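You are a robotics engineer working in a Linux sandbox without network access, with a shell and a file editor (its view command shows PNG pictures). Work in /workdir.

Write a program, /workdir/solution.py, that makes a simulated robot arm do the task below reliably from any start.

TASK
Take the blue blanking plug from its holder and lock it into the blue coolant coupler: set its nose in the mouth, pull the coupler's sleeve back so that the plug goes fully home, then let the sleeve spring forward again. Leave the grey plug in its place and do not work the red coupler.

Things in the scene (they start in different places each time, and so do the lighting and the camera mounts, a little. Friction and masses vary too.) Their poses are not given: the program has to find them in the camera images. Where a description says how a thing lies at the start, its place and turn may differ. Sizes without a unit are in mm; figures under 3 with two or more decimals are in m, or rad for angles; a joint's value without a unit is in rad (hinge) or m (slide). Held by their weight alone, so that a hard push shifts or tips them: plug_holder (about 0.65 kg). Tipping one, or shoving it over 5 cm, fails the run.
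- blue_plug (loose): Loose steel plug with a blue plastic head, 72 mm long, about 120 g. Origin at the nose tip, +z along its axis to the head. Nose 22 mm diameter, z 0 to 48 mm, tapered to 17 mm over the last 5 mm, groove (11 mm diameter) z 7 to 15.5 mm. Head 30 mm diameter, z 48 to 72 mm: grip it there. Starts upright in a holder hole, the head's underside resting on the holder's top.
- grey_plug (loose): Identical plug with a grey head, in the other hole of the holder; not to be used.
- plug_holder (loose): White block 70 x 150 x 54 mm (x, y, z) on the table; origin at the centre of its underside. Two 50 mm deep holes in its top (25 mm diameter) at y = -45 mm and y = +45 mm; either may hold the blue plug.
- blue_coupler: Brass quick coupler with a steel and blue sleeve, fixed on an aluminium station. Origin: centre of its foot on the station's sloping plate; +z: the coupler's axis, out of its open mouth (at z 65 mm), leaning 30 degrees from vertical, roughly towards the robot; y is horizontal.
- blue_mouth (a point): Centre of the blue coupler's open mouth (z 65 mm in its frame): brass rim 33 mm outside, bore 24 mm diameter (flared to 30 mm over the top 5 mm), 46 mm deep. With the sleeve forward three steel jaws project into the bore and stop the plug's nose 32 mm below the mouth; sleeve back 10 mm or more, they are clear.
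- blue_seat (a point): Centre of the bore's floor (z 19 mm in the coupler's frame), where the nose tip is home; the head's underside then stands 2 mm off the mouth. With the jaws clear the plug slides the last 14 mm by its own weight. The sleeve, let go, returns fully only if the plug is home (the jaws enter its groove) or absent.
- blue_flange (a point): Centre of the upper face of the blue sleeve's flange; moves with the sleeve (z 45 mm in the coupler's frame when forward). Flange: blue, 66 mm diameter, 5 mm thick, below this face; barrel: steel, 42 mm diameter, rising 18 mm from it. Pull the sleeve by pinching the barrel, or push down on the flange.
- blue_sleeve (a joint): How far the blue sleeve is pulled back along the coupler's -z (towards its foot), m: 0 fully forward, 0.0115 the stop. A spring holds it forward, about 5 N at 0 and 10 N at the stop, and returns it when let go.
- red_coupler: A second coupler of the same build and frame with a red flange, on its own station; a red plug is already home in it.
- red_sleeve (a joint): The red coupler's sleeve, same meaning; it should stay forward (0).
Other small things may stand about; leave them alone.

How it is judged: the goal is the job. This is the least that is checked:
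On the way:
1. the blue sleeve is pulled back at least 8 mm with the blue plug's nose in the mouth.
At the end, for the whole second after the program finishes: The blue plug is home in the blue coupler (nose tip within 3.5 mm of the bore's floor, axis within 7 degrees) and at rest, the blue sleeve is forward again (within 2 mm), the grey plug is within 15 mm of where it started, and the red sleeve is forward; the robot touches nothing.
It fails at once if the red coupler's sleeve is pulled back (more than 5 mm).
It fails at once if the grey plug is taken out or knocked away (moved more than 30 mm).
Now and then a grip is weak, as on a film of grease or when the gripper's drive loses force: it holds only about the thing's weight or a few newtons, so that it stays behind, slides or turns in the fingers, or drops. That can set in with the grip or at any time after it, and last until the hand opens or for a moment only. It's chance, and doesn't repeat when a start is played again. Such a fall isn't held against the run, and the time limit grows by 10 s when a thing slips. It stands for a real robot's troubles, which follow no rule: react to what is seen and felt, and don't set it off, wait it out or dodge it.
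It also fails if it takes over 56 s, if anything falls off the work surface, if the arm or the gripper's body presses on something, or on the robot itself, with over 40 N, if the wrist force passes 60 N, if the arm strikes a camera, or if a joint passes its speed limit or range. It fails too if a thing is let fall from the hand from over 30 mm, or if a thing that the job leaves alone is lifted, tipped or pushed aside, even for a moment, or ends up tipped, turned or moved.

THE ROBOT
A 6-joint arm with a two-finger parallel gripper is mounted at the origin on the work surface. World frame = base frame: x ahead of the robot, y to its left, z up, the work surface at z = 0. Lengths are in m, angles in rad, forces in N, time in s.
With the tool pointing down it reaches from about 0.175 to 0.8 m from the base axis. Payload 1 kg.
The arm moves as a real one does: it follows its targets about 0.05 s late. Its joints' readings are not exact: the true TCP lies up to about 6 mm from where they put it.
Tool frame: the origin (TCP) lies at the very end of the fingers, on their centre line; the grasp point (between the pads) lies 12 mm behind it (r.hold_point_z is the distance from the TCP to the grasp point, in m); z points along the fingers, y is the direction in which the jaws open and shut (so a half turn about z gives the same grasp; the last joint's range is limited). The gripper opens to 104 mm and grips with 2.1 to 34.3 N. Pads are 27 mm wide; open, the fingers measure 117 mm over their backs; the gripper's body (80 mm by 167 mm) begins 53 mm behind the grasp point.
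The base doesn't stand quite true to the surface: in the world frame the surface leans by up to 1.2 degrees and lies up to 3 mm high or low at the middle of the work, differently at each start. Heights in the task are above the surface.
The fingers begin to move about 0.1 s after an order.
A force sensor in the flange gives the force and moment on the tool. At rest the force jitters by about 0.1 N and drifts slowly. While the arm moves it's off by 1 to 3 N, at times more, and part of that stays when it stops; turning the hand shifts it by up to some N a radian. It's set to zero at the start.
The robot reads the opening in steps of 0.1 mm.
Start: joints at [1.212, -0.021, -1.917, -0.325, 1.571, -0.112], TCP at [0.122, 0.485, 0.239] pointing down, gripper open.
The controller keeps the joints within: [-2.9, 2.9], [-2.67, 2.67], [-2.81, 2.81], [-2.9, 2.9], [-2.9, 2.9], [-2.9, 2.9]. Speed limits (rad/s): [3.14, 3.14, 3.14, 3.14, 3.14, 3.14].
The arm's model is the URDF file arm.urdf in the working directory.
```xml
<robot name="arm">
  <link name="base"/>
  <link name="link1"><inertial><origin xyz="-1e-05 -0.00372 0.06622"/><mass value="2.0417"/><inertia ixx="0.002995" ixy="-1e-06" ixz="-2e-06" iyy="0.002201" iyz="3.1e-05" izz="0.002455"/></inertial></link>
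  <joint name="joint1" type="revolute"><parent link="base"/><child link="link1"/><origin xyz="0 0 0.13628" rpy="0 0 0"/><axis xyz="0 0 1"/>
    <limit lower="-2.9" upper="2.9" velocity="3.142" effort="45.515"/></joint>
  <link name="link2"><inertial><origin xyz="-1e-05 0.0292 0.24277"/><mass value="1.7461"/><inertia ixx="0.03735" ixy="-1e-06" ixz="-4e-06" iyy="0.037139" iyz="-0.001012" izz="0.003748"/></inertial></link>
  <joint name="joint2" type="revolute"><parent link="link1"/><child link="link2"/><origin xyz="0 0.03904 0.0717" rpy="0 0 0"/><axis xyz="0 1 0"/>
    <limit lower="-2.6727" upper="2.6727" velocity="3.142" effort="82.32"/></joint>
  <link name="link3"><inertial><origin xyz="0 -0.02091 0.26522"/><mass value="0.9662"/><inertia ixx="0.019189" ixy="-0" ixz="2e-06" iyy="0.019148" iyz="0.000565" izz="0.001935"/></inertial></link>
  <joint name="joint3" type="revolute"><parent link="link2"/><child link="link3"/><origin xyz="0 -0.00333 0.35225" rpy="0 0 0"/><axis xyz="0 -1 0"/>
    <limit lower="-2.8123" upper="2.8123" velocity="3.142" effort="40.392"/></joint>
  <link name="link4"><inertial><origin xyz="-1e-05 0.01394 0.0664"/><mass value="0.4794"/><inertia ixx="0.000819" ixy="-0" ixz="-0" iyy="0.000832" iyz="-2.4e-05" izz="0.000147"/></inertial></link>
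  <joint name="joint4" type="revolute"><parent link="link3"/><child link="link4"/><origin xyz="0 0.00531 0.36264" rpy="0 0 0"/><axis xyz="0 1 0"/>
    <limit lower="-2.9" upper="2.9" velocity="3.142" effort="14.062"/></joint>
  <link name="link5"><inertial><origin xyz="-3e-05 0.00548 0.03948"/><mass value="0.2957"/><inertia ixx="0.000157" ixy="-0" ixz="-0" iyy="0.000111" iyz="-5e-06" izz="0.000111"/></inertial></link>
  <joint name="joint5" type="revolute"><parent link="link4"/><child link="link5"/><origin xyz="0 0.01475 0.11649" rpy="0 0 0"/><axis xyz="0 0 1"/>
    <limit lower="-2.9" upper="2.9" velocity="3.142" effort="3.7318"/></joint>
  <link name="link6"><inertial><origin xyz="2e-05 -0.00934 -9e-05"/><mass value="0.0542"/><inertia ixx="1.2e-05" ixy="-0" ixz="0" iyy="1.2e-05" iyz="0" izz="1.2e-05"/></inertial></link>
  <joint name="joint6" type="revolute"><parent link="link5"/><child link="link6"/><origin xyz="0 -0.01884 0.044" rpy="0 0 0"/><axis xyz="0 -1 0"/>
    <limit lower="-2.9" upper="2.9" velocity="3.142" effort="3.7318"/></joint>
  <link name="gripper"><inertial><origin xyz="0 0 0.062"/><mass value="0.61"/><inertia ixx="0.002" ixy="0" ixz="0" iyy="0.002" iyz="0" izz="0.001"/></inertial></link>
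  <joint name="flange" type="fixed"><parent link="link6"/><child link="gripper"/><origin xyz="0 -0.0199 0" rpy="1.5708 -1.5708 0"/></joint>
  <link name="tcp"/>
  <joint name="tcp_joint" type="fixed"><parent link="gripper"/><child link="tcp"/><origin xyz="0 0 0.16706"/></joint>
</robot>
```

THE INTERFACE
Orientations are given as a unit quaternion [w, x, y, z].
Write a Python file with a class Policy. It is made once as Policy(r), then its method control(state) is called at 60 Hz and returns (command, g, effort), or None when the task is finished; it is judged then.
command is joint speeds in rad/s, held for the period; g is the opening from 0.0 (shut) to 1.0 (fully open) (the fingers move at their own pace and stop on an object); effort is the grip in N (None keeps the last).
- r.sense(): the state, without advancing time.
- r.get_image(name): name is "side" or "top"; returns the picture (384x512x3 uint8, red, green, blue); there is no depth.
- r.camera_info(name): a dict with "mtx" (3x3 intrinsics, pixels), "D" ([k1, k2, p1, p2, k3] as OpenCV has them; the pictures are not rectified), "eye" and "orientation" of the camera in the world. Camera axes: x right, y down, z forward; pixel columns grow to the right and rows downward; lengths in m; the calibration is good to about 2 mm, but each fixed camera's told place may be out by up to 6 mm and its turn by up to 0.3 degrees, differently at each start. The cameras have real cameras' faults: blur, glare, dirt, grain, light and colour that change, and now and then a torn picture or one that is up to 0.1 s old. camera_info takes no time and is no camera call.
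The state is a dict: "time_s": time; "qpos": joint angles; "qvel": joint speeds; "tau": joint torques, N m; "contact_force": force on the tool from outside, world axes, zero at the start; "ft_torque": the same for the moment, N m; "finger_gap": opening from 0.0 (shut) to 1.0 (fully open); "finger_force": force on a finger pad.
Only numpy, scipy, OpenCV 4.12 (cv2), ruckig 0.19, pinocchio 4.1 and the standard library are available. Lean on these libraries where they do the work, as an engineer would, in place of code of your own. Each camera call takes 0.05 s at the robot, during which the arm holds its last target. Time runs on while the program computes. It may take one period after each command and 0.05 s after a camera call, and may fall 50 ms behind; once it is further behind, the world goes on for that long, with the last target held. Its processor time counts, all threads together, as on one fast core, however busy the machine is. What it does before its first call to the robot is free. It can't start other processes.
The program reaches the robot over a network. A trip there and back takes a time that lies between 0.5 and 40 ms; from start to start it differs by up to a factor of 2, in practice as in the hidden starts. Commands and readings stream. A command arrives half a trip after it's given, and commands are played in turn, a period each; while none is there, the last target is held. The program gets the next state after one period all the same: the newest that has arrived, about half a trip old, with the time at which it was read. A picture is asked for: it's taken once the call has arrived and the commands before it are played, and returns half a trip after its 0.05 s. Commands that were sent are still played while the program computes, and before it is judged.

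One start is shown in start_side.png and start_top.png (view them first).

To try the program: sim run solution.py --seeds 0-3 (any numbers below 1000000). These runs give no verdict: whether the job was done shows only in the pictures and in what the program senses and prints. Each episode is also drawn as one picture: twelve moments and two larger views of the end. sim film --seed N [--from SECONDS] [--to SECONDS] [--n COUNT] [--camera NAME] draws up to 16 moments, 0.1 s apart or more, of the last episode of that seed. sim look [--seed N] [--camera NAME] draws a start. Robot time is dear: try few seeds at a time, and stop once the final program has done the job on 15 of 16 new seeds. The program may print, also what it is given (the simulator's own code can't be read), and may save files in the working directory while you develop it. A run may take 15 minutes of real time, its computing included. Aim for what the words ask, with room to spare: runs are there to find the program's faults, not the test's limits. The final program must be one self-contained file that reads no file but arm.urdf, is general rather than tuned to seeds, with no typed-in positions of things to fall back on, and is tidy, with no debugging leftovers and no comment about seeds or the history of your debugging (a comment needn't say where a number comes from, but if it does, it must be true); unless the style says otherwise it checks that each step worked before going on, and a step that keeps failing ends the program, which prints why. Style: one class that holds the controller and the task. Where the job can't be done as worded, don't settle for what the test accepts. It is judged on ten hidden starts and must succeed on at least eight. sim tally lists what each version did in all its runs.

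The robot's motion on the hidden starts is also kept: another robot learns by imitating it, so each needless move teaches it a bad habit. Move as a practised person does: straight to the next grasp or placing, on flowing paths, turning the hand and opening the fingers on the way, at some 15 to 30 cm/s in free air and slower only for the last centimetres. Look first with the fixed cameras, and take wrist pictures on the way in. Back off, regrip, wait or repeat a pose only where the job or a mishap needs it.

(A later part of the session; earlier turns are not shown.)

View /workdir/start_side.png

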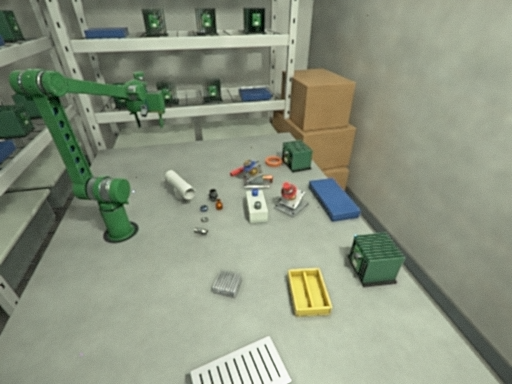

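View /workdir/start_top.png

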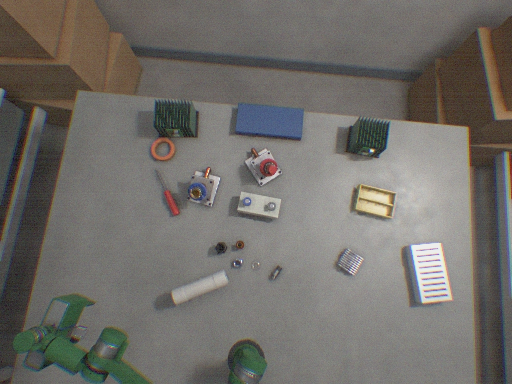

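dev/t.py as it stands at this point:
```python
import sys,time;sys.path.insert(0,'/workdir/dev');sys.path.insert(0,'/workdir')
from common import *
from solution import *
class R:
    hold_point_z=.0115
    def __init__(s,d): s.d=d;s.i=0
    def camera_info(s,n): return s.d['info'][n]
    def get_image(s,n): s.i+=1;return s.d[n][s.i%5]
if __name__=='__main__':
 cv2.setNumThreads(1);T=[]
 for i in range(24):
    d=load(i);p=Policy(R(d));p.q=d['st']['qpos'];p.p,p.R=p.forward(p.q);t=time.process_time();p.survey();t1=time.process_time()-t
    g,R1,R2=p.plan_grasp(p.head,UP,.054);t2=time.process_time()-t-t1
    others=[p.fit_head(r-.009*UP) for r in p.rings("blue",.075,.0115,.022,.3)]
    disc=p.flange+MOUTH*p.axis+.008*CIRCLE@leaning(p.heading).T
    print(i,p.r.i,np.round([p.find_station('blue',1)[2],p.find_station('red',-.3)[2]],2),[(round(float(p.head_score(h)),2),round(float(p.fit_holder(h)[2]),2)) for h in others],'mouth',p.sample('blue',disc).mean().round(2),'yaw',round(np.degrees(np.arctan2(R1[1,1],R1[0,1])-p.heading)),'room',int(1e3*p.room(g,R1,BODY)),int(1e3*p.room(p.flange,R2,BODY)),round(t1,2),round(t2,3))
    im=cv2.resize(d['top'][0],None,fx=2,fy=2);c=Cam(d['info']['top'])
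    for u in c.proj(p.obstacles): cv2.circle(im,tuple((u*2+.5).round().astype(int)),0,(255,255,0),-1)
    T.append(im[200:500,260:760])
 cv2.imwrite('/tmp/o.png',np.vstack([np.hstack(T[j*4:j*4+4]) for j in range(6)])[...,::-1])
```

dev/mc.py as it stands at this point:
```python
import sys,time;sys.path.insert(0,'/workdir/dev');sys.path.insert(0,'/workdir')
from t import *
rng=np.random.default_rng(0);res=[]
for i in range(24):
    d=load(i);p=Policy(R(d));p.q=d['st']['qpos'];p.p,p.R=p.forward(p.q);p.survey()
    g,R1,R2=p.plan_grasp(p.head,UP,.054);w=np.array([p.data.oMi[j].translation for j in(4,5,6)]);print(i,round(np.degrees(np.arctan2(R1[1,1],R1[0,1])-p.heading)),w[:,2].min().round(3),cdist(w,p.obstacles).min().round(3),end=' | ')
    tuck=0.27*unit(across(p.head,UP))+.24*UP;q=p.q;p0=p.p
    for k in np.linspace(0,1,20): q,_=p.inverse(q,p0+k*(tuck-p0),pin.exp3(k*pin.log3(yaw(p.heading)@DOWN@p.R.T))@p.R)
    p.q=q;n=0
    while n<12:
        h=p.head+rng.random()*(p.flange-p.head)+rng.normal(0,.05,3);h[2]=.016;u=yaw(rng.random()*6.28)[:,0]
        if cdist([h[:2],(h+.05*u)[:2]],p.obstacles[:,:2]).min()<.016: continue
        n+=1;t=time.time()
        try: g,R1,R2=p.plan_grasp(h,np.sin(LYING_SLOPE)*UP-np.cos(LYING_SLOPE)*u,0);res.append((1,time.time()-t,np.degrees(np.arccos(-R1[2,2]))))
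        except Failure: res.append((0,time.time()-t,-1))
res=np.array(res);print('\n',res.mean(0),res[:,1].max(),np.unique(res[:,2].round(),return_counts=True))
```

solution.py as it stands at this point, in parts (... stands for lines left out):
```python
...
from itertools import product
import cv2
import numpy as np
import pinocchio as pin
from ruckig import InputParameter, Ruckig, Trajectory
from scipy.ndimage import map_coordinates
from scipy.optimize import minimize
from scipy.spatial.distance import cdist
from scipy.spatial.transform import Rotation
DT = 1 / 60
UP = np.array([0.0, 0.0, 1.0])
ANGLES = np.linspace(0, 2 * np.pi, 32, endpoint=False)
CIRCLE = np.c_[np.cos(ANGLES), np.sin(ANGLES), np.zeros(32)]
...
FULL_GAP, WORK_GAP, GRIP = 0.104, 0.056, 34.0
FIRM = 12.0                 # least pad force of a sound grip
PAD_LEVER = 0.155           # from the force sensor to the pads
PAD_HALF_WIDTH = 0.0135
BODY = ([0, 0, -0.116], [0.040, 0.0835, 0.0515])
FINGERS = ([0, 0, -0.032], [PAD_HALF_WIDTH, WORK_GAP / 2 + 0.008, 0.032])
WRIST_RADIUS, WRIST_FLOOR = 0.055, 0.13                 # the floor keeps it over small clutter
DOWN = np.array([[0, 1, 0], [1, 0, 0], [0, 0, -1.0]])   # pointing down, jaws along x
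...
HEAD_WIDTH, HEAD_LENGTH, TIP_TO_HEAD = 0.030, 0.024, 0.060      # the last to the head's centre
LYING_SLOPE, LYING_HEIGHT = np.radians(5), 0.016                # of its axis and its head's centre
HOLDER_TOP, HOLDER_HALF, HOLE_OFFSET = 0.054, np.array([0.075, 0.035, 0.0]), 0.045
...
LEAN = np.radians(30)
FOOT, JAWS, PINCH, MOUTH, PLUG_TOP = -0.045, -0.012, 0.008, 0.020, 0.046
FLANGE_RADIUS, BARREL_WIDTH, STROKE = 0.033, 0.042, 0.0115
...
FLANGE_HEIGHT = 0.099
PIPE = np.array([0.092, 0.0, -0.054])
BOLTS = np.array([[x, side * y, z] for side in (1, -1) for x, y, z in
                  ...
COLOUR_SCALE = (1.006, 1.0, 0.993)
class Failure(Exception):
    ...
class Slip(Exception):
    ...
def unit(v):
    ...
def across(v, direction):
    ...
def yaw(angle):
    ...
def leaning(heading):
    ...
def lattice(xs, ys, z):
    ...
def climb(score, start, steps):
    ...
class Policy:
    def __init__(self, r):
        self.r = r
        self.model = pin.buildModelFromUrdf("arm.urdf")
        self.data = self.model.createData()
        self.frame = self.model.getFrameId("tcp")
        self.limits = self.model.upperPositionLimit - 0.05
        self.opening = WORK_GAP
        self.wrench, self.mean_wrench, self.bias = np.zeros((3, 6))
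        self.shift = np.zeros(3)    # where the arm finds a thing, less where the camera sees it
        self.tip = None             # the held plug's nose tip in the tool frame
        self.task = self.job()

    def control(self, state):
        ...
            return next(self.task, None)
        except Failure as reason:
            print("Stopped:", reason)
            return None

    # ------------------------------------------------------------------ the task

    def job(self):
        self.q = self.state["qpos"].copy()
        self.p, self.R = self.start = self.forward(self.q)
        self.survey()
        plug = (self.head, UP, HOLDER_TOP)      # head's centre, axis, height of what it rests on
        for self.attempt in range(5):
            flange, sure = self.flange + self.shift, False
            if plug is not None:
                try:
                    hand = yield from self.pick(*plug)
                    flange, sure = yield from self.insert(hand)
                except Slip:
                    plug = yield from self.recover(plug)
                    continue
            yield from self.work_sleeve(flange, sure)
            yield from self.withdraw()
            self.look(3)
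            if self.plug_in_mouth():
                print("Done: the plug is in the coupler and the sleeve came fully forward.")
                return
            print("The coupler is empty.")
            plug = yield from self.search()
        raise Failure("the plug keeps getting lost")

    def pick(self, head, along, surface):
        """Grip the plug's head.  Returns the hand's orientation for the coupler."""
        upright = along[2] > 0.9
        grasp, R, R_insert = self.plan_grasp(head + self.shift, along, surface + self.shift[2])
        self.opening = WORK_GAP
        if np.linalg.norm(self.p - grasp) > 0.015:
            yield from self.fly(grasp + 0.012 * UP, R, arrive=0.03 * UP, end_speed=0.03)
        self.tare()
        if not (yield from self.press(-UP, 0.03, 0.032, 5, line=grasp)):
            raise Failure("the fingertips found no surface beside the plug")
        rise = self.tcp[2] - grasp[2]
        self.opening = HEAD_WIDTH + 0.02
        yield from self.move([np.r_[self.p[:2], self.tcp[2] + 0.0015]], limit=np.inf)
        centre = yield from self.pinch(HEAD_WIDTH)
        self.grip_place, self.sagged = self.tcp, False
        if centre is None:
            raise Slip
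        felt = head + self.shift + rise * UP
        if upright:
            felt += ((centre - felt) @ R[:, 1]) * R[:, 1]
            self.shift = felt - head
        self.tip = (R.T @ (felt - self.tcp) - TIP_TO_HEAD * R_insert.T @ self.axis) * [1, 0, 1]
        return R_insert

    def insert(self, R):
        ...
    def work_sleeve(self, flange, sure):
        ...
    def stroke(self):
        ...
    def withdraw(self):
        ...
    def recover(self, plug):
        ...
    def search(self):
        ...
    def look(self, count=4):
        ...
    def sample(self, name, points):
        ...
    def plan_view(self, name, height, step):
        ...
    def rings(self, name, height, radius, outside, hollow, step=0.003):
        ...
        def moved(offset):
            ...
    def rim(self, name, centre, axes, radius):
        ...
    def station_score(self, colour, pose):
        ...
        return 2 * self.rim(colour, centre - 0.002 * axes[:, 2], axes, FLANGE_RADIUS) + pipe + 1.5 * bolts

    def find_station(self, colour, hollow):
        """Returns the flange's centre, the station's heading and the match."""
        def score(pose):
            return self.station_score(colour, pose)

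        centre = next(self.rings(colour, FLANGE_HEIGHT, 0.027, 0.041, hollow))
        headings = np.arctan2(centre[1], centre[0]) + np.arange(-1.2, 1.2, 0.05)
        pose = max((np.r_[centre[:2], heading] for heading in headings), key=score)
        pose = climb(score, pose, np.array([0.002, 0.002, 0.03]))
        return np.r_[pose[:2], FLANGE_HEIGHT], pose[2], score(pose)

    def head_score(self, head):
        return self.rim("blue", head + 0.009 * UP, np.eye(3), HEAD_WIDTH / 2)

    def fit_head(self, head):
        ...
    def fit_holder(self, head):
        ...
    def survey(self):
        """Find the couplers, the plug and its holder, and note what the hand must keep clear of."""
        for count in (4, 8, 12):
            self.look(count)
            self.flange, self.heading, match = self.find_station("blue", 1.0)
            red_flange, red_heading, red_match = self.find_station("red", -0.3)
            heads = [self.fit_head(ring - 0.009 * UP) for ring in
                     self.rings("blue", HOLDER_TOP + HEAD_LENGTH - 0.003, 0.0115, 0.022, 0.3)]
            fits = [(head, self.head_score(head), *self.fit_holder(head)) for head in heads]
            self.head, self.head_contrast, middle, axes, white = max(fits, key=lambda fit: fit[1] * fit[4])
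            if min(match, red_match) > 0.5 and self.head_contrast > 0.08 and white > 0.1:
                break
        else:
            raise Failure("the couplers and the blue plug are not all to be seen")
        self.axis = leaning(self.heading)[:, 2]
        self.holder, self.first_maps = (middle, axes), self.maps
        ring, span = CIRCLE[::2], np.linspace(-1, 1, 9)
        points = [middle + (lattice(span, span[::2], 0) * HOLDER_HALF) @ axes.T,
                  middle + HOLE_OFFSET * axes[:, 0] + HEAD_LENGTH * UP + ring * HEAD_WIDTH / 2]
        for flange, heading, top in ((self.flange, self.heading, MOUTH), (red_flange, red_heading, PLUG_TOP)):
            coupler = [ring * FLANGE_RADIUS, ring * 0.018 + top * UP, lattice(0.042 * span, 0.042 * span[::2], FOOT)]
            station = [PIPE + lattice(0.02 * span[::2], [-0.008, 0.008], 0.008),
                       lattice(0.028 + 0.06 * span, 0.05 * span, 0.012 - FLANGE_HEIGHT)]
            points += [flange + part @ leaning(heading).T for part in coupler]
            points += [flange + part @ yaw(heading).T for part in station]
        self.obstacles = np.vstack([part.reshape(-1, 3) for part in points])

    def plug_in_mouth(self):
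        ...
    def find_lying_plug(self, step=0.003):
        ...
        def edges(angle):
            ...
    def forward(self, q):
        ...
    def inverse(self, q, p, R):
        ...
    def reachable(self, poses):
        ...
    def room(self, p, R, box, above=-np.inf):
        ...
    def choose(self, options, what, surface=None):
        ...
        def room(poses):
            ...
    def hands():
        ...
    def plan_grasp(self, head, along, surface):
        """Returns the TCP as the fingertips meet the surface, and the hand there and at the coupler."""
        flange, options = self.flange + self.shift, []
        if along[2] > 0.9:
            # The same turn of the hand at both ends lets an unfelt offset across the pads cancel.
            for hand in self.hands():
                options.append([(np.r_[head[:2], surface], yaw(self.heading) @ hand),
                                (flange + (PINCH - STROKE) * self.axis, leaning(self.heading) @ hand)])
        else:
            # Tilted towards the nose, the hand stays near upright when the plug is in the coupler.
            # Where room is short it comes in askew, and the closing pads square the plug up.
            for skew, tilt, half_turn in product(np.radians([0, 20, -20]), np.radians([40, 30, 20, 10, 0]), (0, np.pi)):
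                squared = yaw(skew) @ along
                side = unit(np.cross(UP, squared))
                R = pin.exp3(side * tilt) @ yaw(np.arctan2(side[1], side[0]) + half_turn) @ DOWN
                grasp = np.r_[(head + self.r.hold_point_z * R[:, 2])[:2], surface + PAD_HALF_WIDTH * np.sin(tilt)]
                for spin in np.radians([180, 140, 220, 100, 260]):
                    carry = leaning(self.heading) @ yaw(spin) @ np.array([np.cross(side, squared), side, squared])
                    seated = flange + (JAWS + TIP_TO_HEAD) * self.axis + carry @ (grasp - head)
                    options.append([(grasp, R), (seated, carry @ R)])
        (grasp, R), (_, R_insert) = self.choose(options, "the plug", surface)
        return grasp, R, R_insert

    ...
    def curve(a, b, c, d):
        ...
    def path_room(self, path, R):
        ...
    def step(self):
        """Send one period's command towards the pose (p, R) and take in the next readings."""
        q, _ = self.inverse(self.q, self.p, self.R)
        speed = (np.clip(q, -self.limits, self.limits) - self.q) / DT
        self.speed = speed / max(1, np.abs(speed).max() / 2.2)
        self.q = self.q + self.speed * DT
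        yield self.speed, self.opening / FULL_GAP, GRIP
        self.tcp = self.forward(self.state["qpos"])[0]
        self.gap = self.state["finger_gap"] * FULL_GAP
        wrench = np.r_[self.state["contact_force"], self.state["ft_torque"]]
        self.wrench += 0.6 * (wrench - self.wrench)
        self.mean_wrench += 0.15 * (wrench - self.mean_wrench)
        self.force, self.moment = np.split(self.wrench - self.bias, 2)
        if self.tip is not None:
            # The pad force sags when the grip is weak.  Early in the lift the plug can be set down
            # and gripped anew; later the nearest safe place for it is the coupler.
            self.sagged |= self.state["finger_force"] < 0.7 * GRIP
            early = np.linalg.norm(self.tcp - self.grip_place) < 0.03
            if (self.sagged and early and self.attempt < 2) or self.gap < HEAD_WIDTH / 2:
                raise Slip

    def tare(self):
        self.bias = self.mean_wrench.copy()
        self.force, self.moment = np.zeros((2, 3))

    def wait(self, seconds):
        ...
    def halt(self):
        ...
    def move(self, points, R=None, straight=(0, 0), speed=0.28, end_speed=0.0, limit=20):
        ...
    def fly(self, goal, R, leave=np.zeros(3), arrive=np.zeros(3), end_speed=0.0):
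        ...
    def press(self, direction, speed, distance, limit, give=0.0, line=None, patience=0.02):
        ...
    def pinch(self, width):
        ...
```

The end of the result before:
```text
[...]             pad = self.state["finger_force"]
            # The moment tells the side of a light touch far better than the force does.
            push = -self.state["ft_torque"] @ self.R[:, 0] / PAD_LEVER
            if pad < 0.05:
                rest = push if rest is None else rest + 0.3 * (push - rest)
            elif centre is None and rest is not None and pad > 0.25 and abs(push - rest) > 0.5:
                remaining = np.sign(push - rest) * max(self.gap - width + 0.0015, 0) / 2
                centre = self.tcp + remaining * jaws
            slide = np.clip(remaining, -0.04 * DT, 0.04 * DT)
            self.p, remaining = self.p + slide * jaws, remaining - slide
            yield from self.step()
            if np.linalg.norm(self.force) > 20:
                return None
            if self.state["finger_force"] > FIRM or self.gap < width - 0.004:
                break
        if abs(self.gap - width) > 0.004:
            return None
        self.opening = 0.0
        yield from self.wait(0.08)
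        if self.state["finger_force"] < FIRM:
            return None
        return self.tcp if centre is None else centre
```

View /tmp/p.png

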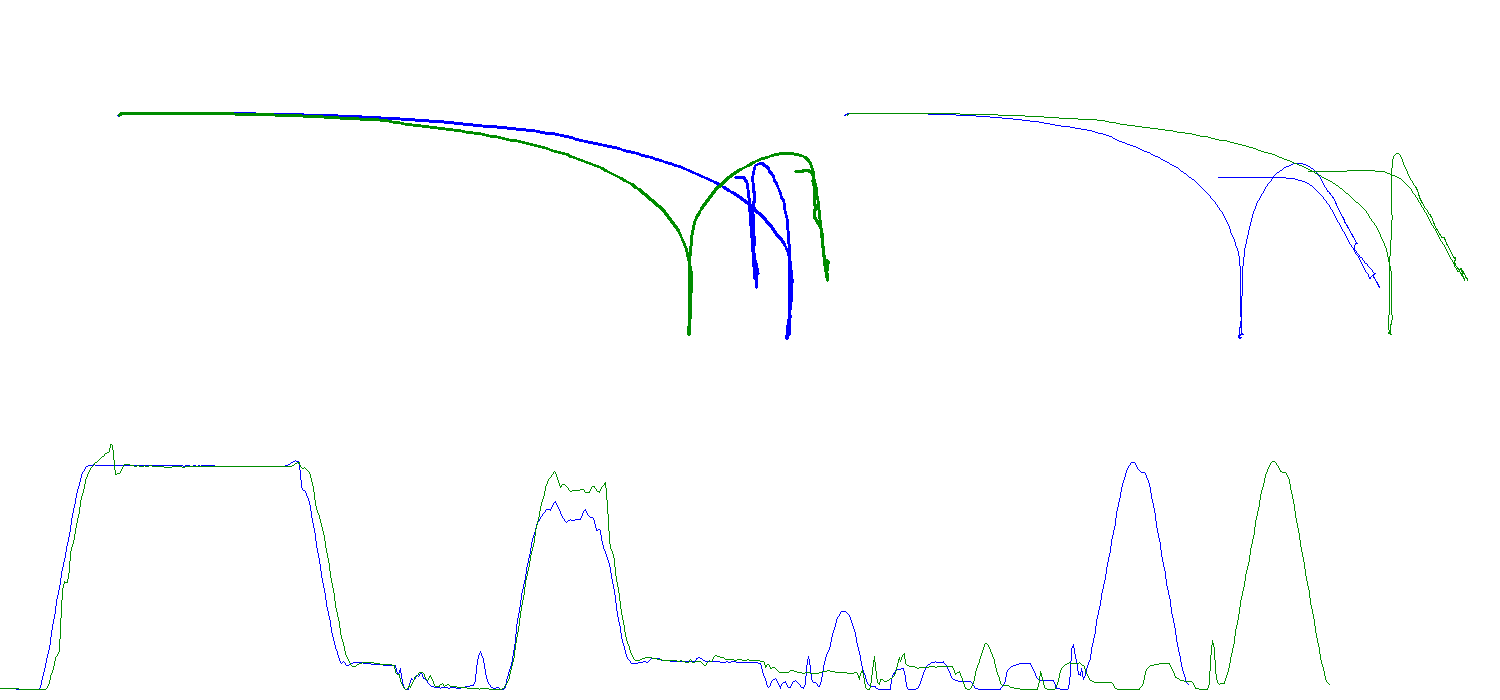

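```bash
cd /workdir; python - <<'E'
s=open('/workdir/solution.py').read()
def rep(a,b):
    global s
    assert s.count(a)==1,a
    s=s.replace(a,b)
rep('''        self.opening = WORK_GAP
        self.wrench, self.mean_wrench, self.bias = np.zeros((3, 6))
''','''        self.q = self.p = self.R = None     # commanded joints, TCP place and orientation
        self.opening = WORK_GAP             # commanded gap
        self.quick_force, self.slow_force, self.bias = np.zeros((3, 3))
''')
rep("self.shift = np.zeros(3)    # where","self.shift = np.zeros(3)            # where")
rep("self.tip = None             # the","self.tip = None                     # the")
rep('''        wrench = np.r_[self.state["contact_force"], self.state["ft_torque"]]
        self.wrench += 0.6 * (wrench - self.wrench)
        self.mean_wrench += 0.15 * (wrench - self.mean_wrench)
        self.force, self.moment = np.split(self.wrench - self.bias, 2)
''','''        self.quick_force += 0.6 * (self.state["contact_force"] - self.quick_force)
        self.slow_force += 0.15 * (self.state["contact_force"] - self.slow_force)
        self.force = self.quick_force - self.bias
''')
rep('''        self.bias = self.mean_wrench.copy()
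        self.force, self.moment = np.zeros((2, 3))
''','''        self.bias, self.force = self.slow_force.copy(), np.zeros(3)
''')
rep("        for self.attempt in range(5):\n","        for attempt in range(5):\n            self.may_regrip = attempt < 2\n")
rep("early and self.attempt < 2","early and self.may_regrip")
rep('''        centre = next(self.rings(colour, FLANGE_HEIGHT, 0.027, 0.041, hollow))
        headings = np.arctan2(centre[1], centre[0]) + np.arange(-1.2, 1.2, 0.05)
        pose = max((np.r_[centre[:2], heading] for heading in headings), key=score)
        pose = climb(score, pose, np.array([0.002, 0.002, 0.03]))
''','''        poses = []
        for centre in self.rings(colour, FLANGE_HEIGHT, 0.027, 0.041, hollow):
            headings = np.arctan2(centre[1], centre[0]) + np.arange(-1.2, 1.2, 0.05)
            pose = max((np.r_[centre[:2], heading] for heading in headings), key=score)
            poses.append(climb(score, pose, np.array([0.002, 0.002, 0.03])))
            if score(poses[-1]) > 1:
                break
        pose = max(poses, key=score)
''')
rep('''            for skew, tilt, half_turn in product(np.radians([0, 20, -20]), np.radians([40, 30, 20, 10, 0]), (0, np.pi)):
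''','''            for skew, tilt, half_turn in np.radians(list(product((0, 20, -20), (40, 30, 20, 10, 0), (0, 180)))):
''')
rep("    def job(self):\n",'''    def job(self):
        """The task, as a generator of one command per period."""
''')
open('/workdir/solution.py','w').write(s)
E
cat > dev/u.py <<'E'
import sys;sys.path.insert(0,'/workdir/dev');sys.path.insert(0,'/workdir')
from t import *
for i in range(24):
    d=load(i);p=Policy(R(d));p.survey();o=[]
    for col,h in(('blue',1.),('red',-.3)):
        for c in p.rings(col,FLANGE_HEIGHT,.027,.041,h):
            f=lambda x:p.station_score(col,x);x=max((np.r_[c[:2],a] for a in np.arctan2(c[1],c[0])+np.arange(-1.2,1.2,.05)),key=f);o.append(f(climb(f,x,np.array([.002,.002,.03]))))
    print(np.round(o,2),end='\n' if i%3==2 else '  ')
E
python dev/u.py; python dev/mc.py | tail -1
```

```text
[1.58 0.37 0.27 2.02 0.43 0.13]  [1.12 0.26 0.19 1.82 0.22 0.26]  [1.65 0.14 0.34 1.86 0.32 0.2 ]
[1.66 0.26 0.27 1.71 0.26 0.16]  [1.79 0.42 0.3  1.64 0.35 0.22]  [1.47 0.21 0.19 1.87 0.47 0.42]
[1.47 0.14 0.23 1.92 0.24 0.12]  [1.81 0.45 0.33 2.15 0.32 0.43]  [1.63 0.32 0.3  2.08 0.29 0.15]
[1.5  0.41 0.23 1.6  0.25 0.19]  [1.17 0.33 0.18 1.67 0.26 0.19]  [1.8  0.33 0.21 1.69 0.24 0.11]
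[1.1  0.22 0.12 1.12 0.14 0.06]  [1.53 0.36 0.17 1.7  0.19 0.1 ]  [1.47 0.17 0.15 1.81 0.22 0.1 ]
[1.6  0.28 0.21 1.86 0.52 0.59]  [1.82 0.38 0.18 1.83 0.33 0.17]  [1.53 0.39 0.33 1.87 0.3  0.32]
[1.28 0.35 0.15 1.65 0.26 0.08]  [1.74 0.41 0.29 1.92 0.54 0.12]  [1.24 0.24 0.14 2.1  0.25 0.15]
[1.79 0.24 0.14 1.91 0.3  0.28]  [1.83 0.46 0.42 2.3  0.33 0.38]  [1.87 0.43 0.45 1.88 0.24 0.11]
 [0.58680556 0.02400666 8.37152778] 0.07792091369628906 (array([-1.,  0., 10., 20., 30., 40.]), array([119,  64,  35,  24,  14,  32]))
```

```bash
cd /workdir; sed -i 's/min(match, red_match) > 0.5 /min(match, red_match) > 0.65 /' solution.py; sim run solution.py --seeds 1000-1007
```

```text
seed 1000: ran (13.65 s, 0.12 s of it while the program computed)
  peaks (forces smoothed over 0.04 s; joint_speed as a share of its limit): {'wrist_N': 20.0, 'joint_speed': 0.35}
  printed:
    Done: the plug is in the coupler and the sleeve came fully forward.
seed 1001: ran (13.77 s)
  peaks (forces smoothed over 0.04 s; joint_speed as a share of its limit): {'wrist_N': 20.26, 'joint_speed': 0.39}
  printed:
    Done: the plug is in the coupler and the sleeve came fully forward.
seed 1002: ran (14.27 s)
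  peaks (forces smoothed over 0.04 s; joint_speed as a share of its limit): {'wrist_N': 21.86, 'joint_speed': 0.48}
  printed:
    Done: the plug is in the coupler and the sleeve came fully forward.
seed 1003: ran (13.35 s)
  peaks (forces smoothed over 0.04 s; joint_speed as a share of its limit): {'wrist_N': 21.75, 'joint_speed': 0.36}
  printed:
    Done: the plug is in the coupler and the sleeve came fully forward.
seed 1004: ran (13.52 s, 0.05 s of it while the program computed)
  peaks (forces smoothed over 0.04 s; joint_speed as a share of its limit): {'wrist_N': 21.06, 'joint_speed': 0.33}
  printed:
    Done: the plug is in the coupler and the sleeve came fully forward.
seed 1005: ran (13.52 s)
  peaks (forces smoothed over 0.04 s; joint_speed as a share of its limit): {'wrist_N': 20.89, 'joint_speed': 0.34}
  printed:
    Done: the plug is in the coupler and the sleeve came fully forward.
seed 1006: ran (13.33 s)
  peaks (forces smoothed over 0.04 s; joint_speed as a share of its limit): {'wrist_N': 22.06, 'joint_speed': 0.37}
  printed:
    Done: the plug is in the coupler and the sleeve came fully forward.
seed 1007: ran (13.09 s)
  peaks (forces smoothed over 0.04 s; joint_speed as a share of its limit): {'wrist_N': 21.04, 'joint_speed': 0.39}
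  printed:
    Done: the plug is in the coupler and the sleeve came fully forward.
seed 1000 drawn, picture: /workdir/pics/film_60_1000.png
seed 1001 drawn, picture: /workdir/pics/film_60_1001.png
seed 1002 drawn, picture: /workdir/pics/film_60_1002.png
seed 1003 drawn, picture: /workdir/pics/film_60_1003.png
seed 1004 drawn, picture: /workdir/pics/film_60_1004.png
seed 1005 drawn, picture: /workdir/pics/film_60_1005.png
seed 1006 drawn, picture: /workdir/pics/film_60_1006.png
seed 1007 drawn, picture: /workdir/pics/film_60_1007.png
8 run
```

```bash
cd /workdir; sim run solution.py --seeds 1008-1015 | grep -v drawn; python - <<'E'
import cv2,glob,numpy as np
for k in range(2):
    T=[]
    for s in range(1000+8*k,1008+8*k):
        im=cv2.imread(glob.glob('pics/film_*_%d.png'%s)[0])[675:]
        t=cv2.resize(im[140:300,170:440],None,fx=1.75,fy=1.75,interpolation=cv2.INTER_CUBIC)
        b=im[165:285,845:980].astype(float);b=(b*135/np.median(b)).clip(0,255).astype(np.uint8)
        b=cv2.resize(b,(t.shape[1],420),interpolation=cv2.INTER_CUBIC);cv2.putText(t,str(s),(3,20),0,.7,(0,255,255),2)
        T.append(np.vstack([t,b]))
    cv2.imwrite('/tmp/f%d.png'%k,np.vstack([np.hstack(T[:4]),np.hstack(T[4:])]))
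E
```

View /tmp/f0.png

View /tmp/f1.png

```text
seed 1008: ran (13.86 s, 0.05 s of it while the program computed)
  peaks (forces smoothed over 0.04 s; joint_speed as a share of its limit): {'wrist_N': 19.02, 'joint_speed': 0.3}
  printed:
    Done: the plug is in the coupler and the sleeve came fully forward.
seed 1009: ran (12.74 s, 0.05 s of it while the program computed)
  peaks (forces smoothed over 0.04 s; joint_speed as a share of its limit): {'wrist_N': 20.51, 'joint_speed': 0.45}
  printed:
    Done: the plug is in the coupler and the sleeve came fully forward.
seed 1010: ran (13.09 s, 0.05 s of it while the program computed)
  peaks (forces smoothed over 0.04 s; joint_speed as a share of its limit): {'wrist_N': 20.96, 'joint_speed': 0.4}
  printed:
    Done: the plug is in the coupler and the sleeve came fully forward.
seed 1011: ran (13.46 s, 0.05 s of it while the program computed)
  peaks (forces smoothed over 0.04 s; joint_speed as a share of its limit): {'wrist_N': 20.03, 'joint_speed': 0.47}
  printed:
    Done: the plug is in the coupler and the sleeve came fully forward.
seed 1012: ran (12.82 s, 0.05 s of it while the program computed)
  peaks (forces smoothed over 0.04 s; joint_speed as a share of its limit): {'wrist_N': 20.81, 'joint_speed': 0.48}
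  printed:
    Done: the plug is in the coupler and the sleeve came fully forward.
seed 1013: ran (13.72 s)
  peaks (forces smoothed over 0.04 s; joint_speed as a share of its limit): {'wrist_N': 19.9, 'joint_speed': 0.31}
  printed:
    Done: the plug is in the coupler and the sleeve came fully forward.
seed 1014: ran (13.27 s)
  peaks (forces smoothed over 0.04 s; joint_speed as a share of its limit): {'wrist_N': 20.96, 'joint_speed': 0.37}
  printed:
    Done: the plug is in the coupler and the sleeve came fully forward.
seed 1015: ran (13.11 s)
  peaks (forces smoothed over 0.04 s; joint_speed as a share of its limit): {'wrist_N': 20.11, 'joint_speed': 0.36}
  printed:
    Done: the plug is in the coupler and the sleeve came fully forward.
8 run
```

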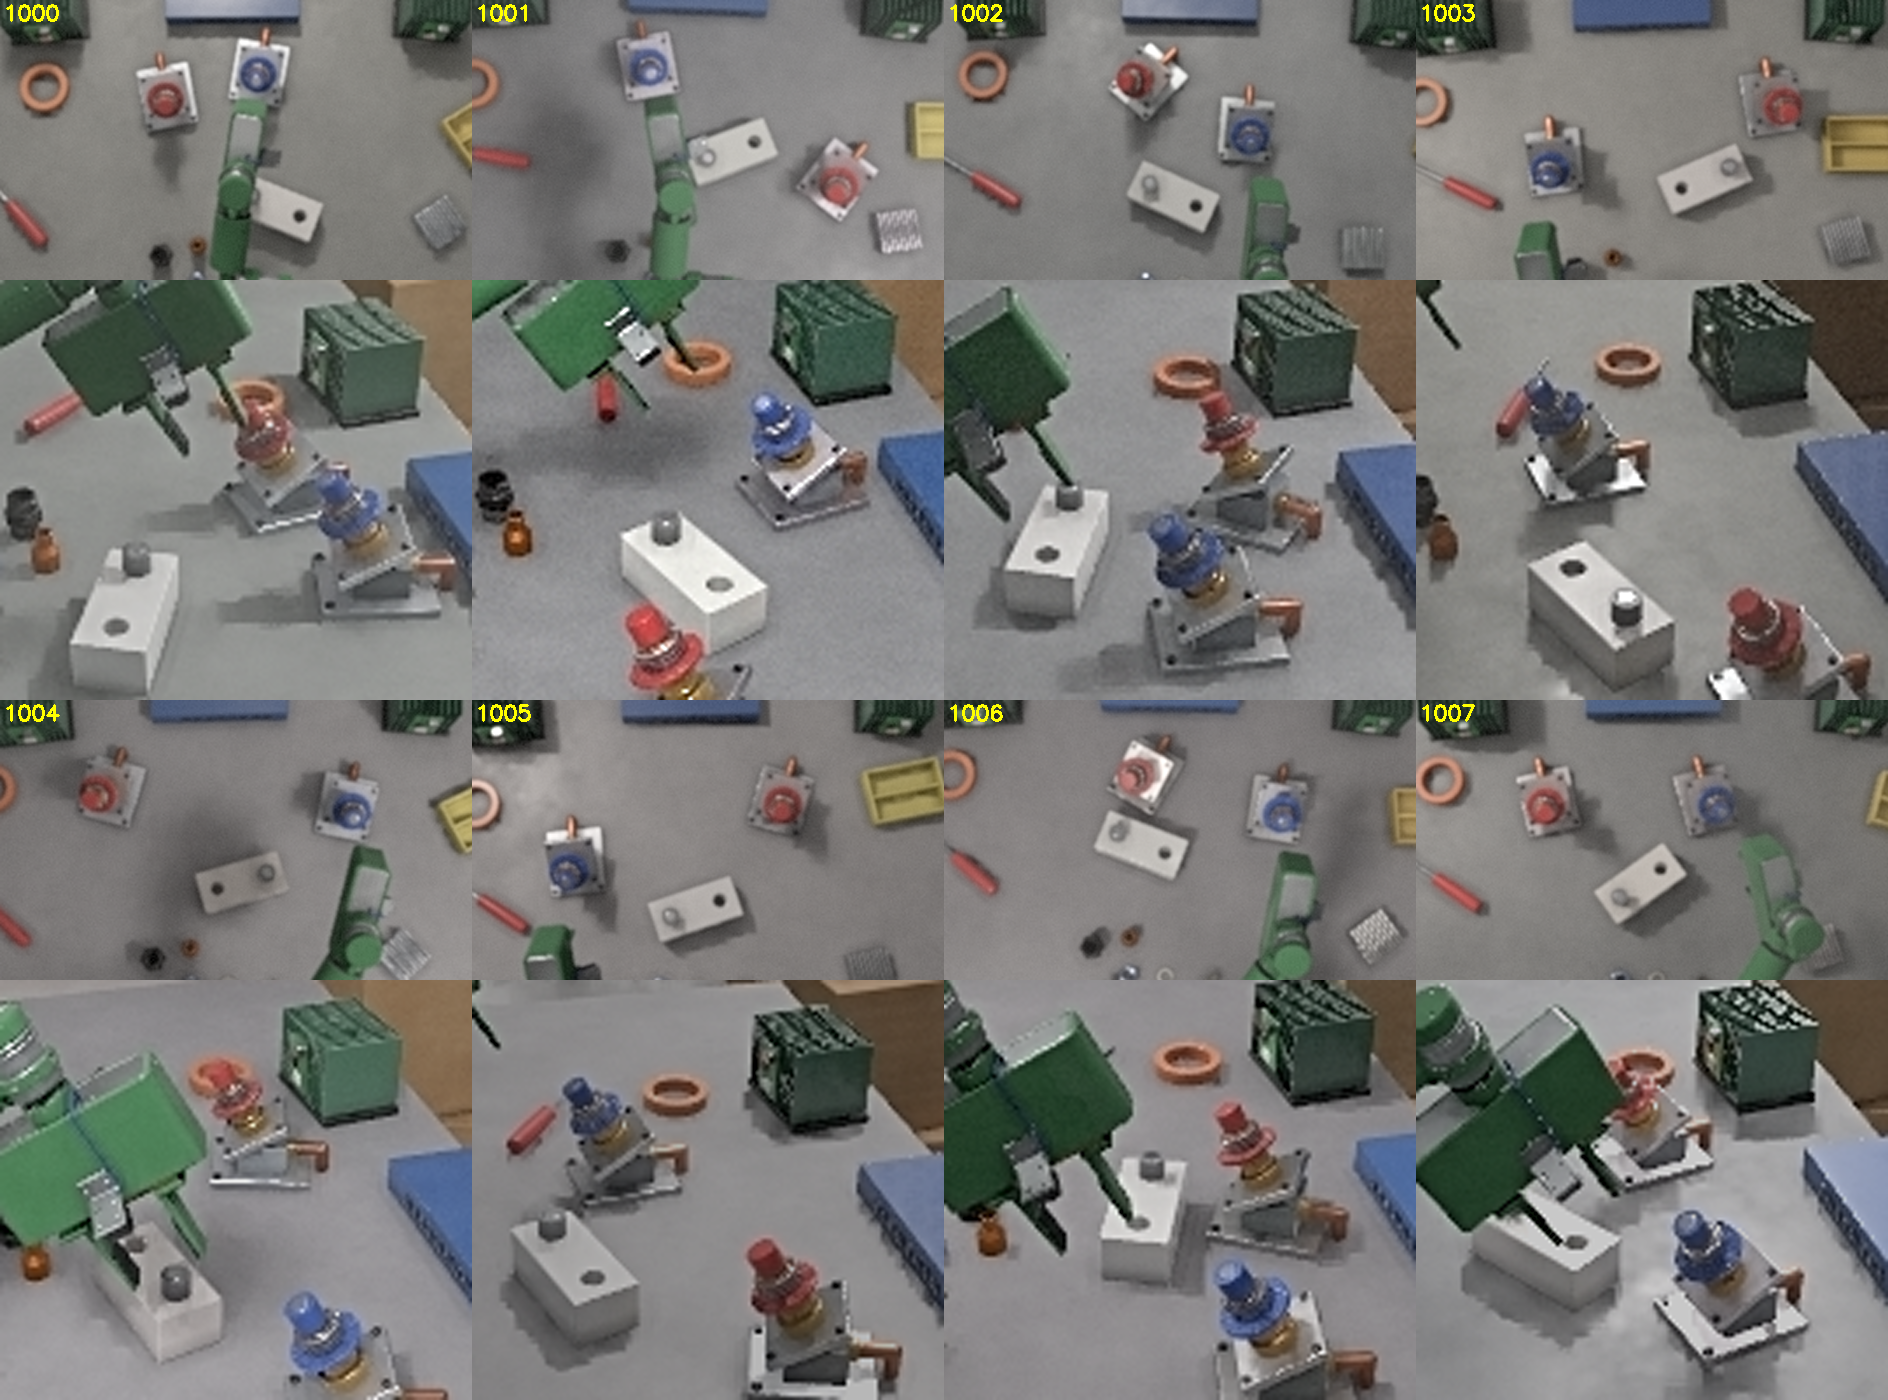

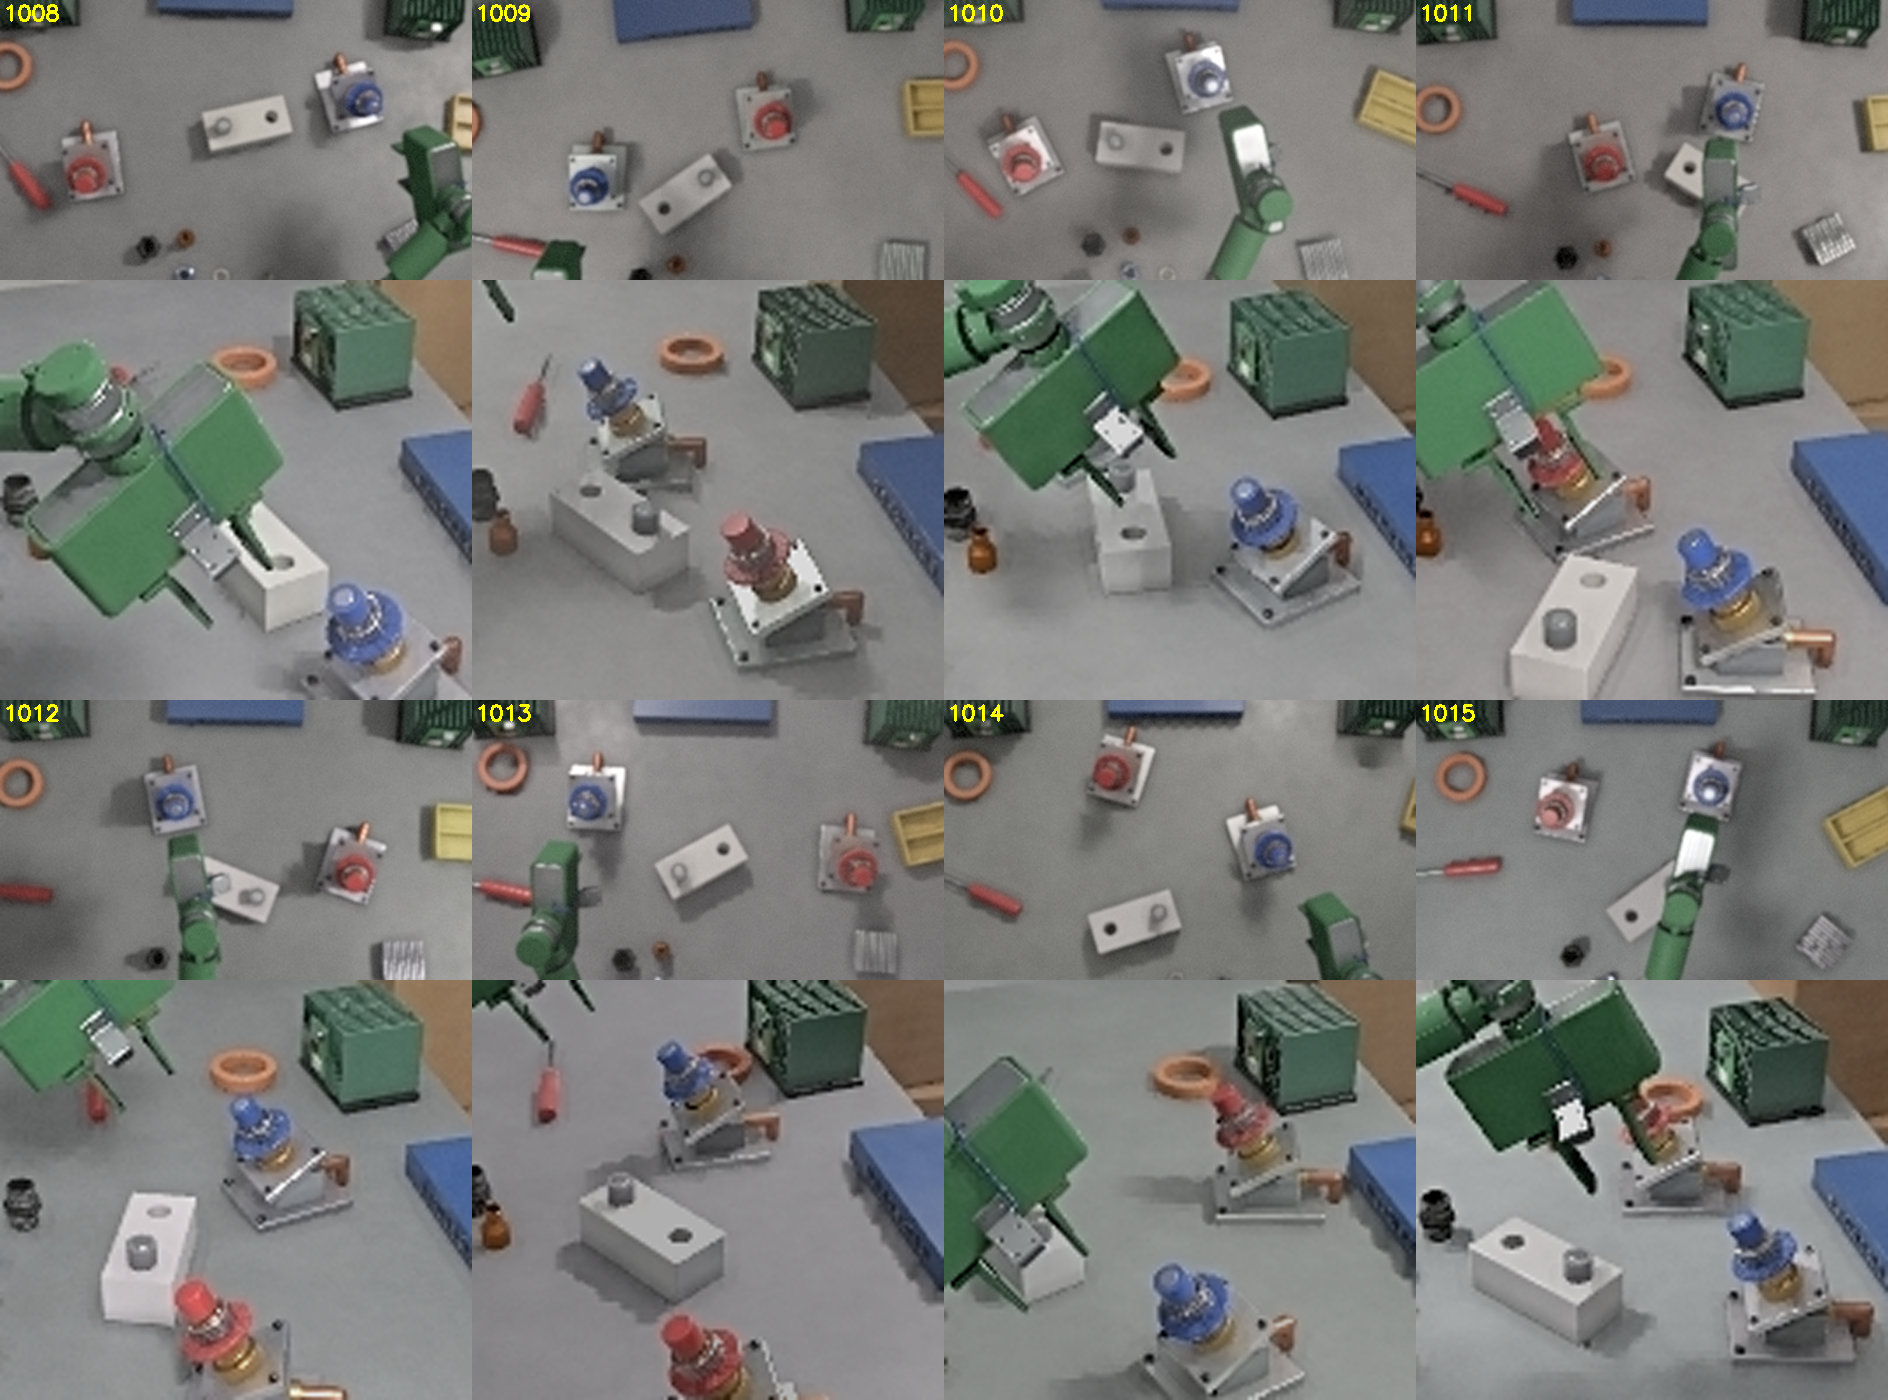

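```bash
cd /workdir; for s in $(seq 1000 1015); do sim look --seed $s --camera top >/dev/null; done; python - <<'E'
import cv2,glob,numpy as np
T=[]
for s in range(1000,1016):
    a=cv2.resize(cv2.imread('pics/look_%d.png'%s),(600,450),interpolation=cv2.INTER_CUBIC);b=cv2.imread(glob.glob('pics/film_*_%d.png'%s)[0])[675:,:600]
    a,b=[x[165:295,210:390,1].astype(float) for x in(a,b)];a,b=a*120/np.median(a),b*120/np.median(b)
    T.append(cv2.resize(np.dstack([a,a,b]).clip(0,255).astype(np.uint8),None,fx=2.6,fy=2.6,interpolation=cv2.INTER_CUBIC))
cv2.imwrite('/tmp/h.png',np.vstack([np.hstack(T[k:k+4]) for k in range(0,16,4)]))
E
sim tally solution.py | tail -8; grep -n -i "seed\|debug\|phase" solution.py; awk 'length>120' solution.py
```

View /tmp/h.png

```text
version 11, dev/run_weak.py: 1 runs, on seeds 6; peak wrist force 20 N, highest fall 1 mm, largest shift of a thing to be left alone 6 mm
version 12, dev/run_drop.py: 4 runs, on seeds 0,4,10,17; peak wrist force 20 N, highest fall 125 mm, largest shift of a thing to be left alone 3 mm
version 13, dev/run_weak.py: 1 runs, on seeds 7; peak wrist force 21 N, highest fall 2 mm, largest shift of a thing to be left alone 3 mm
version 14, dev/run_mouth.py: 1 runs, on seeds 11; peak wrist force 19 N, highest fall 2 mm, largest shift of a thing to be left alone 0 mm
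version 15, dev/run_late.py: 1 runs, on seeds 12; peak wrist force 20 N, highest fall 1 mm, largest shift of a thing to be left alone 1 mm
version 16, dev/run_drop.py: 1 runs, on seeds 17; peak wrist force 8 N, highest fall 112 mm, largest shift of a thing to be left alone 1 mm
version 17, dev/run_rim.py: 1 runs, on seeds 13; peak wrist force 20 N, highest fall 1 mm, largest shift of a thing to be left alone 3 mm
version 18, solution.py as it stands: 16 runs, on seeds 1000-1015; peak wrist force 22 N, highest fall 3 mm, largest shift of a thing to be left alone 4 mm
[ WARN:0@0.009] global loadsave.cpp:275 findDecoder imread_('pics/look_1000.png'): can't open/read file: check file path/integrity
Traceback (most recent call last):
  File "<stdin>", line 4, in <module>
cv2.error: OpenCV(4.12.0) /io/opencv/modules/imgproc/src/resize.cpp:4208: error: (-215:Assertion failed) !ssize.empty() in function 'resize'
```

```text
The path /tmp/h.png does not exist. Please provide a valid path.
```

```bash
cd /workdir; sim tally
```

```text
versions 1-6: 37 runs
version 7, dev/run_drop.py: 2 runs, on seeds 0,8; peak wrist force 11 N, highest fall 138 mm, largest shift of a thing to be left alone 17 mm
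version 8, dev/run_rim.py: 1 runs, on seeds 1; peak wrist force 20 N, highest fall 1 mm, largest shift of a thing to be left alone 3 mm
version 9, dev/run_long.py: 1 runs, on seeds 3; peak wrist force 21 N, highest fall 2 mm, largest shift of a thing to be left alone 0 mm
version 10, dev/run_weak.py: 1 runs, on seeds 6; peak wrist force 58 N, highest fall 0 mm, largest shift of a thing to be left alone 22 mm
version 11, dev/run_weak.py: 1 runs, on seeds 6; peak wrist force 20 N, highest fall 1 mm, largest shift of a thing to be left alone 6 mm
version 12, dev/run_drop.py: 4 runs, on seeds 0,4,10,17; peak wrist force 20 N, highest fall 125 mm, largest shift of a thing to be left alone 3 mm
version 13, dev/run_weak.py: 1 runs, on seeds 7; peak wrist force 21 N, highest fall 2 mm, largest shift of a thing to be left alone 3 mm
version 14, dev/run_mouth.py: 1 runs, on seeds 11; peak wrist force 19 N, highest fall 2 mm, largest shift of a thing to be left alone 0 mm
version 15, dev/run_late.py: 1 runs, on seeds 12; peak wrist force 20 N, highest fall 1 mm, largest shift of a thing to be left alone 1 mm
version 16, dev/run_drop.py: 1 runs, on seeds 17; peak wrist force 8 N, highest fall 112 mm, largest shift of a thing to be left alone 1 mm
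version 17, dev/run_rim.py: 1 runs, on seeds 13; peak wrist force 20 N, highest fall 1 mm, largest shift of a thing to be left alone 3 mm
version 18, solution.py as it stands: 16 runs, on seeds 1000-1015; peak wrist force 22 N, highest fall 3 mm, largest shift of a thing to be left alone 4 mm
```

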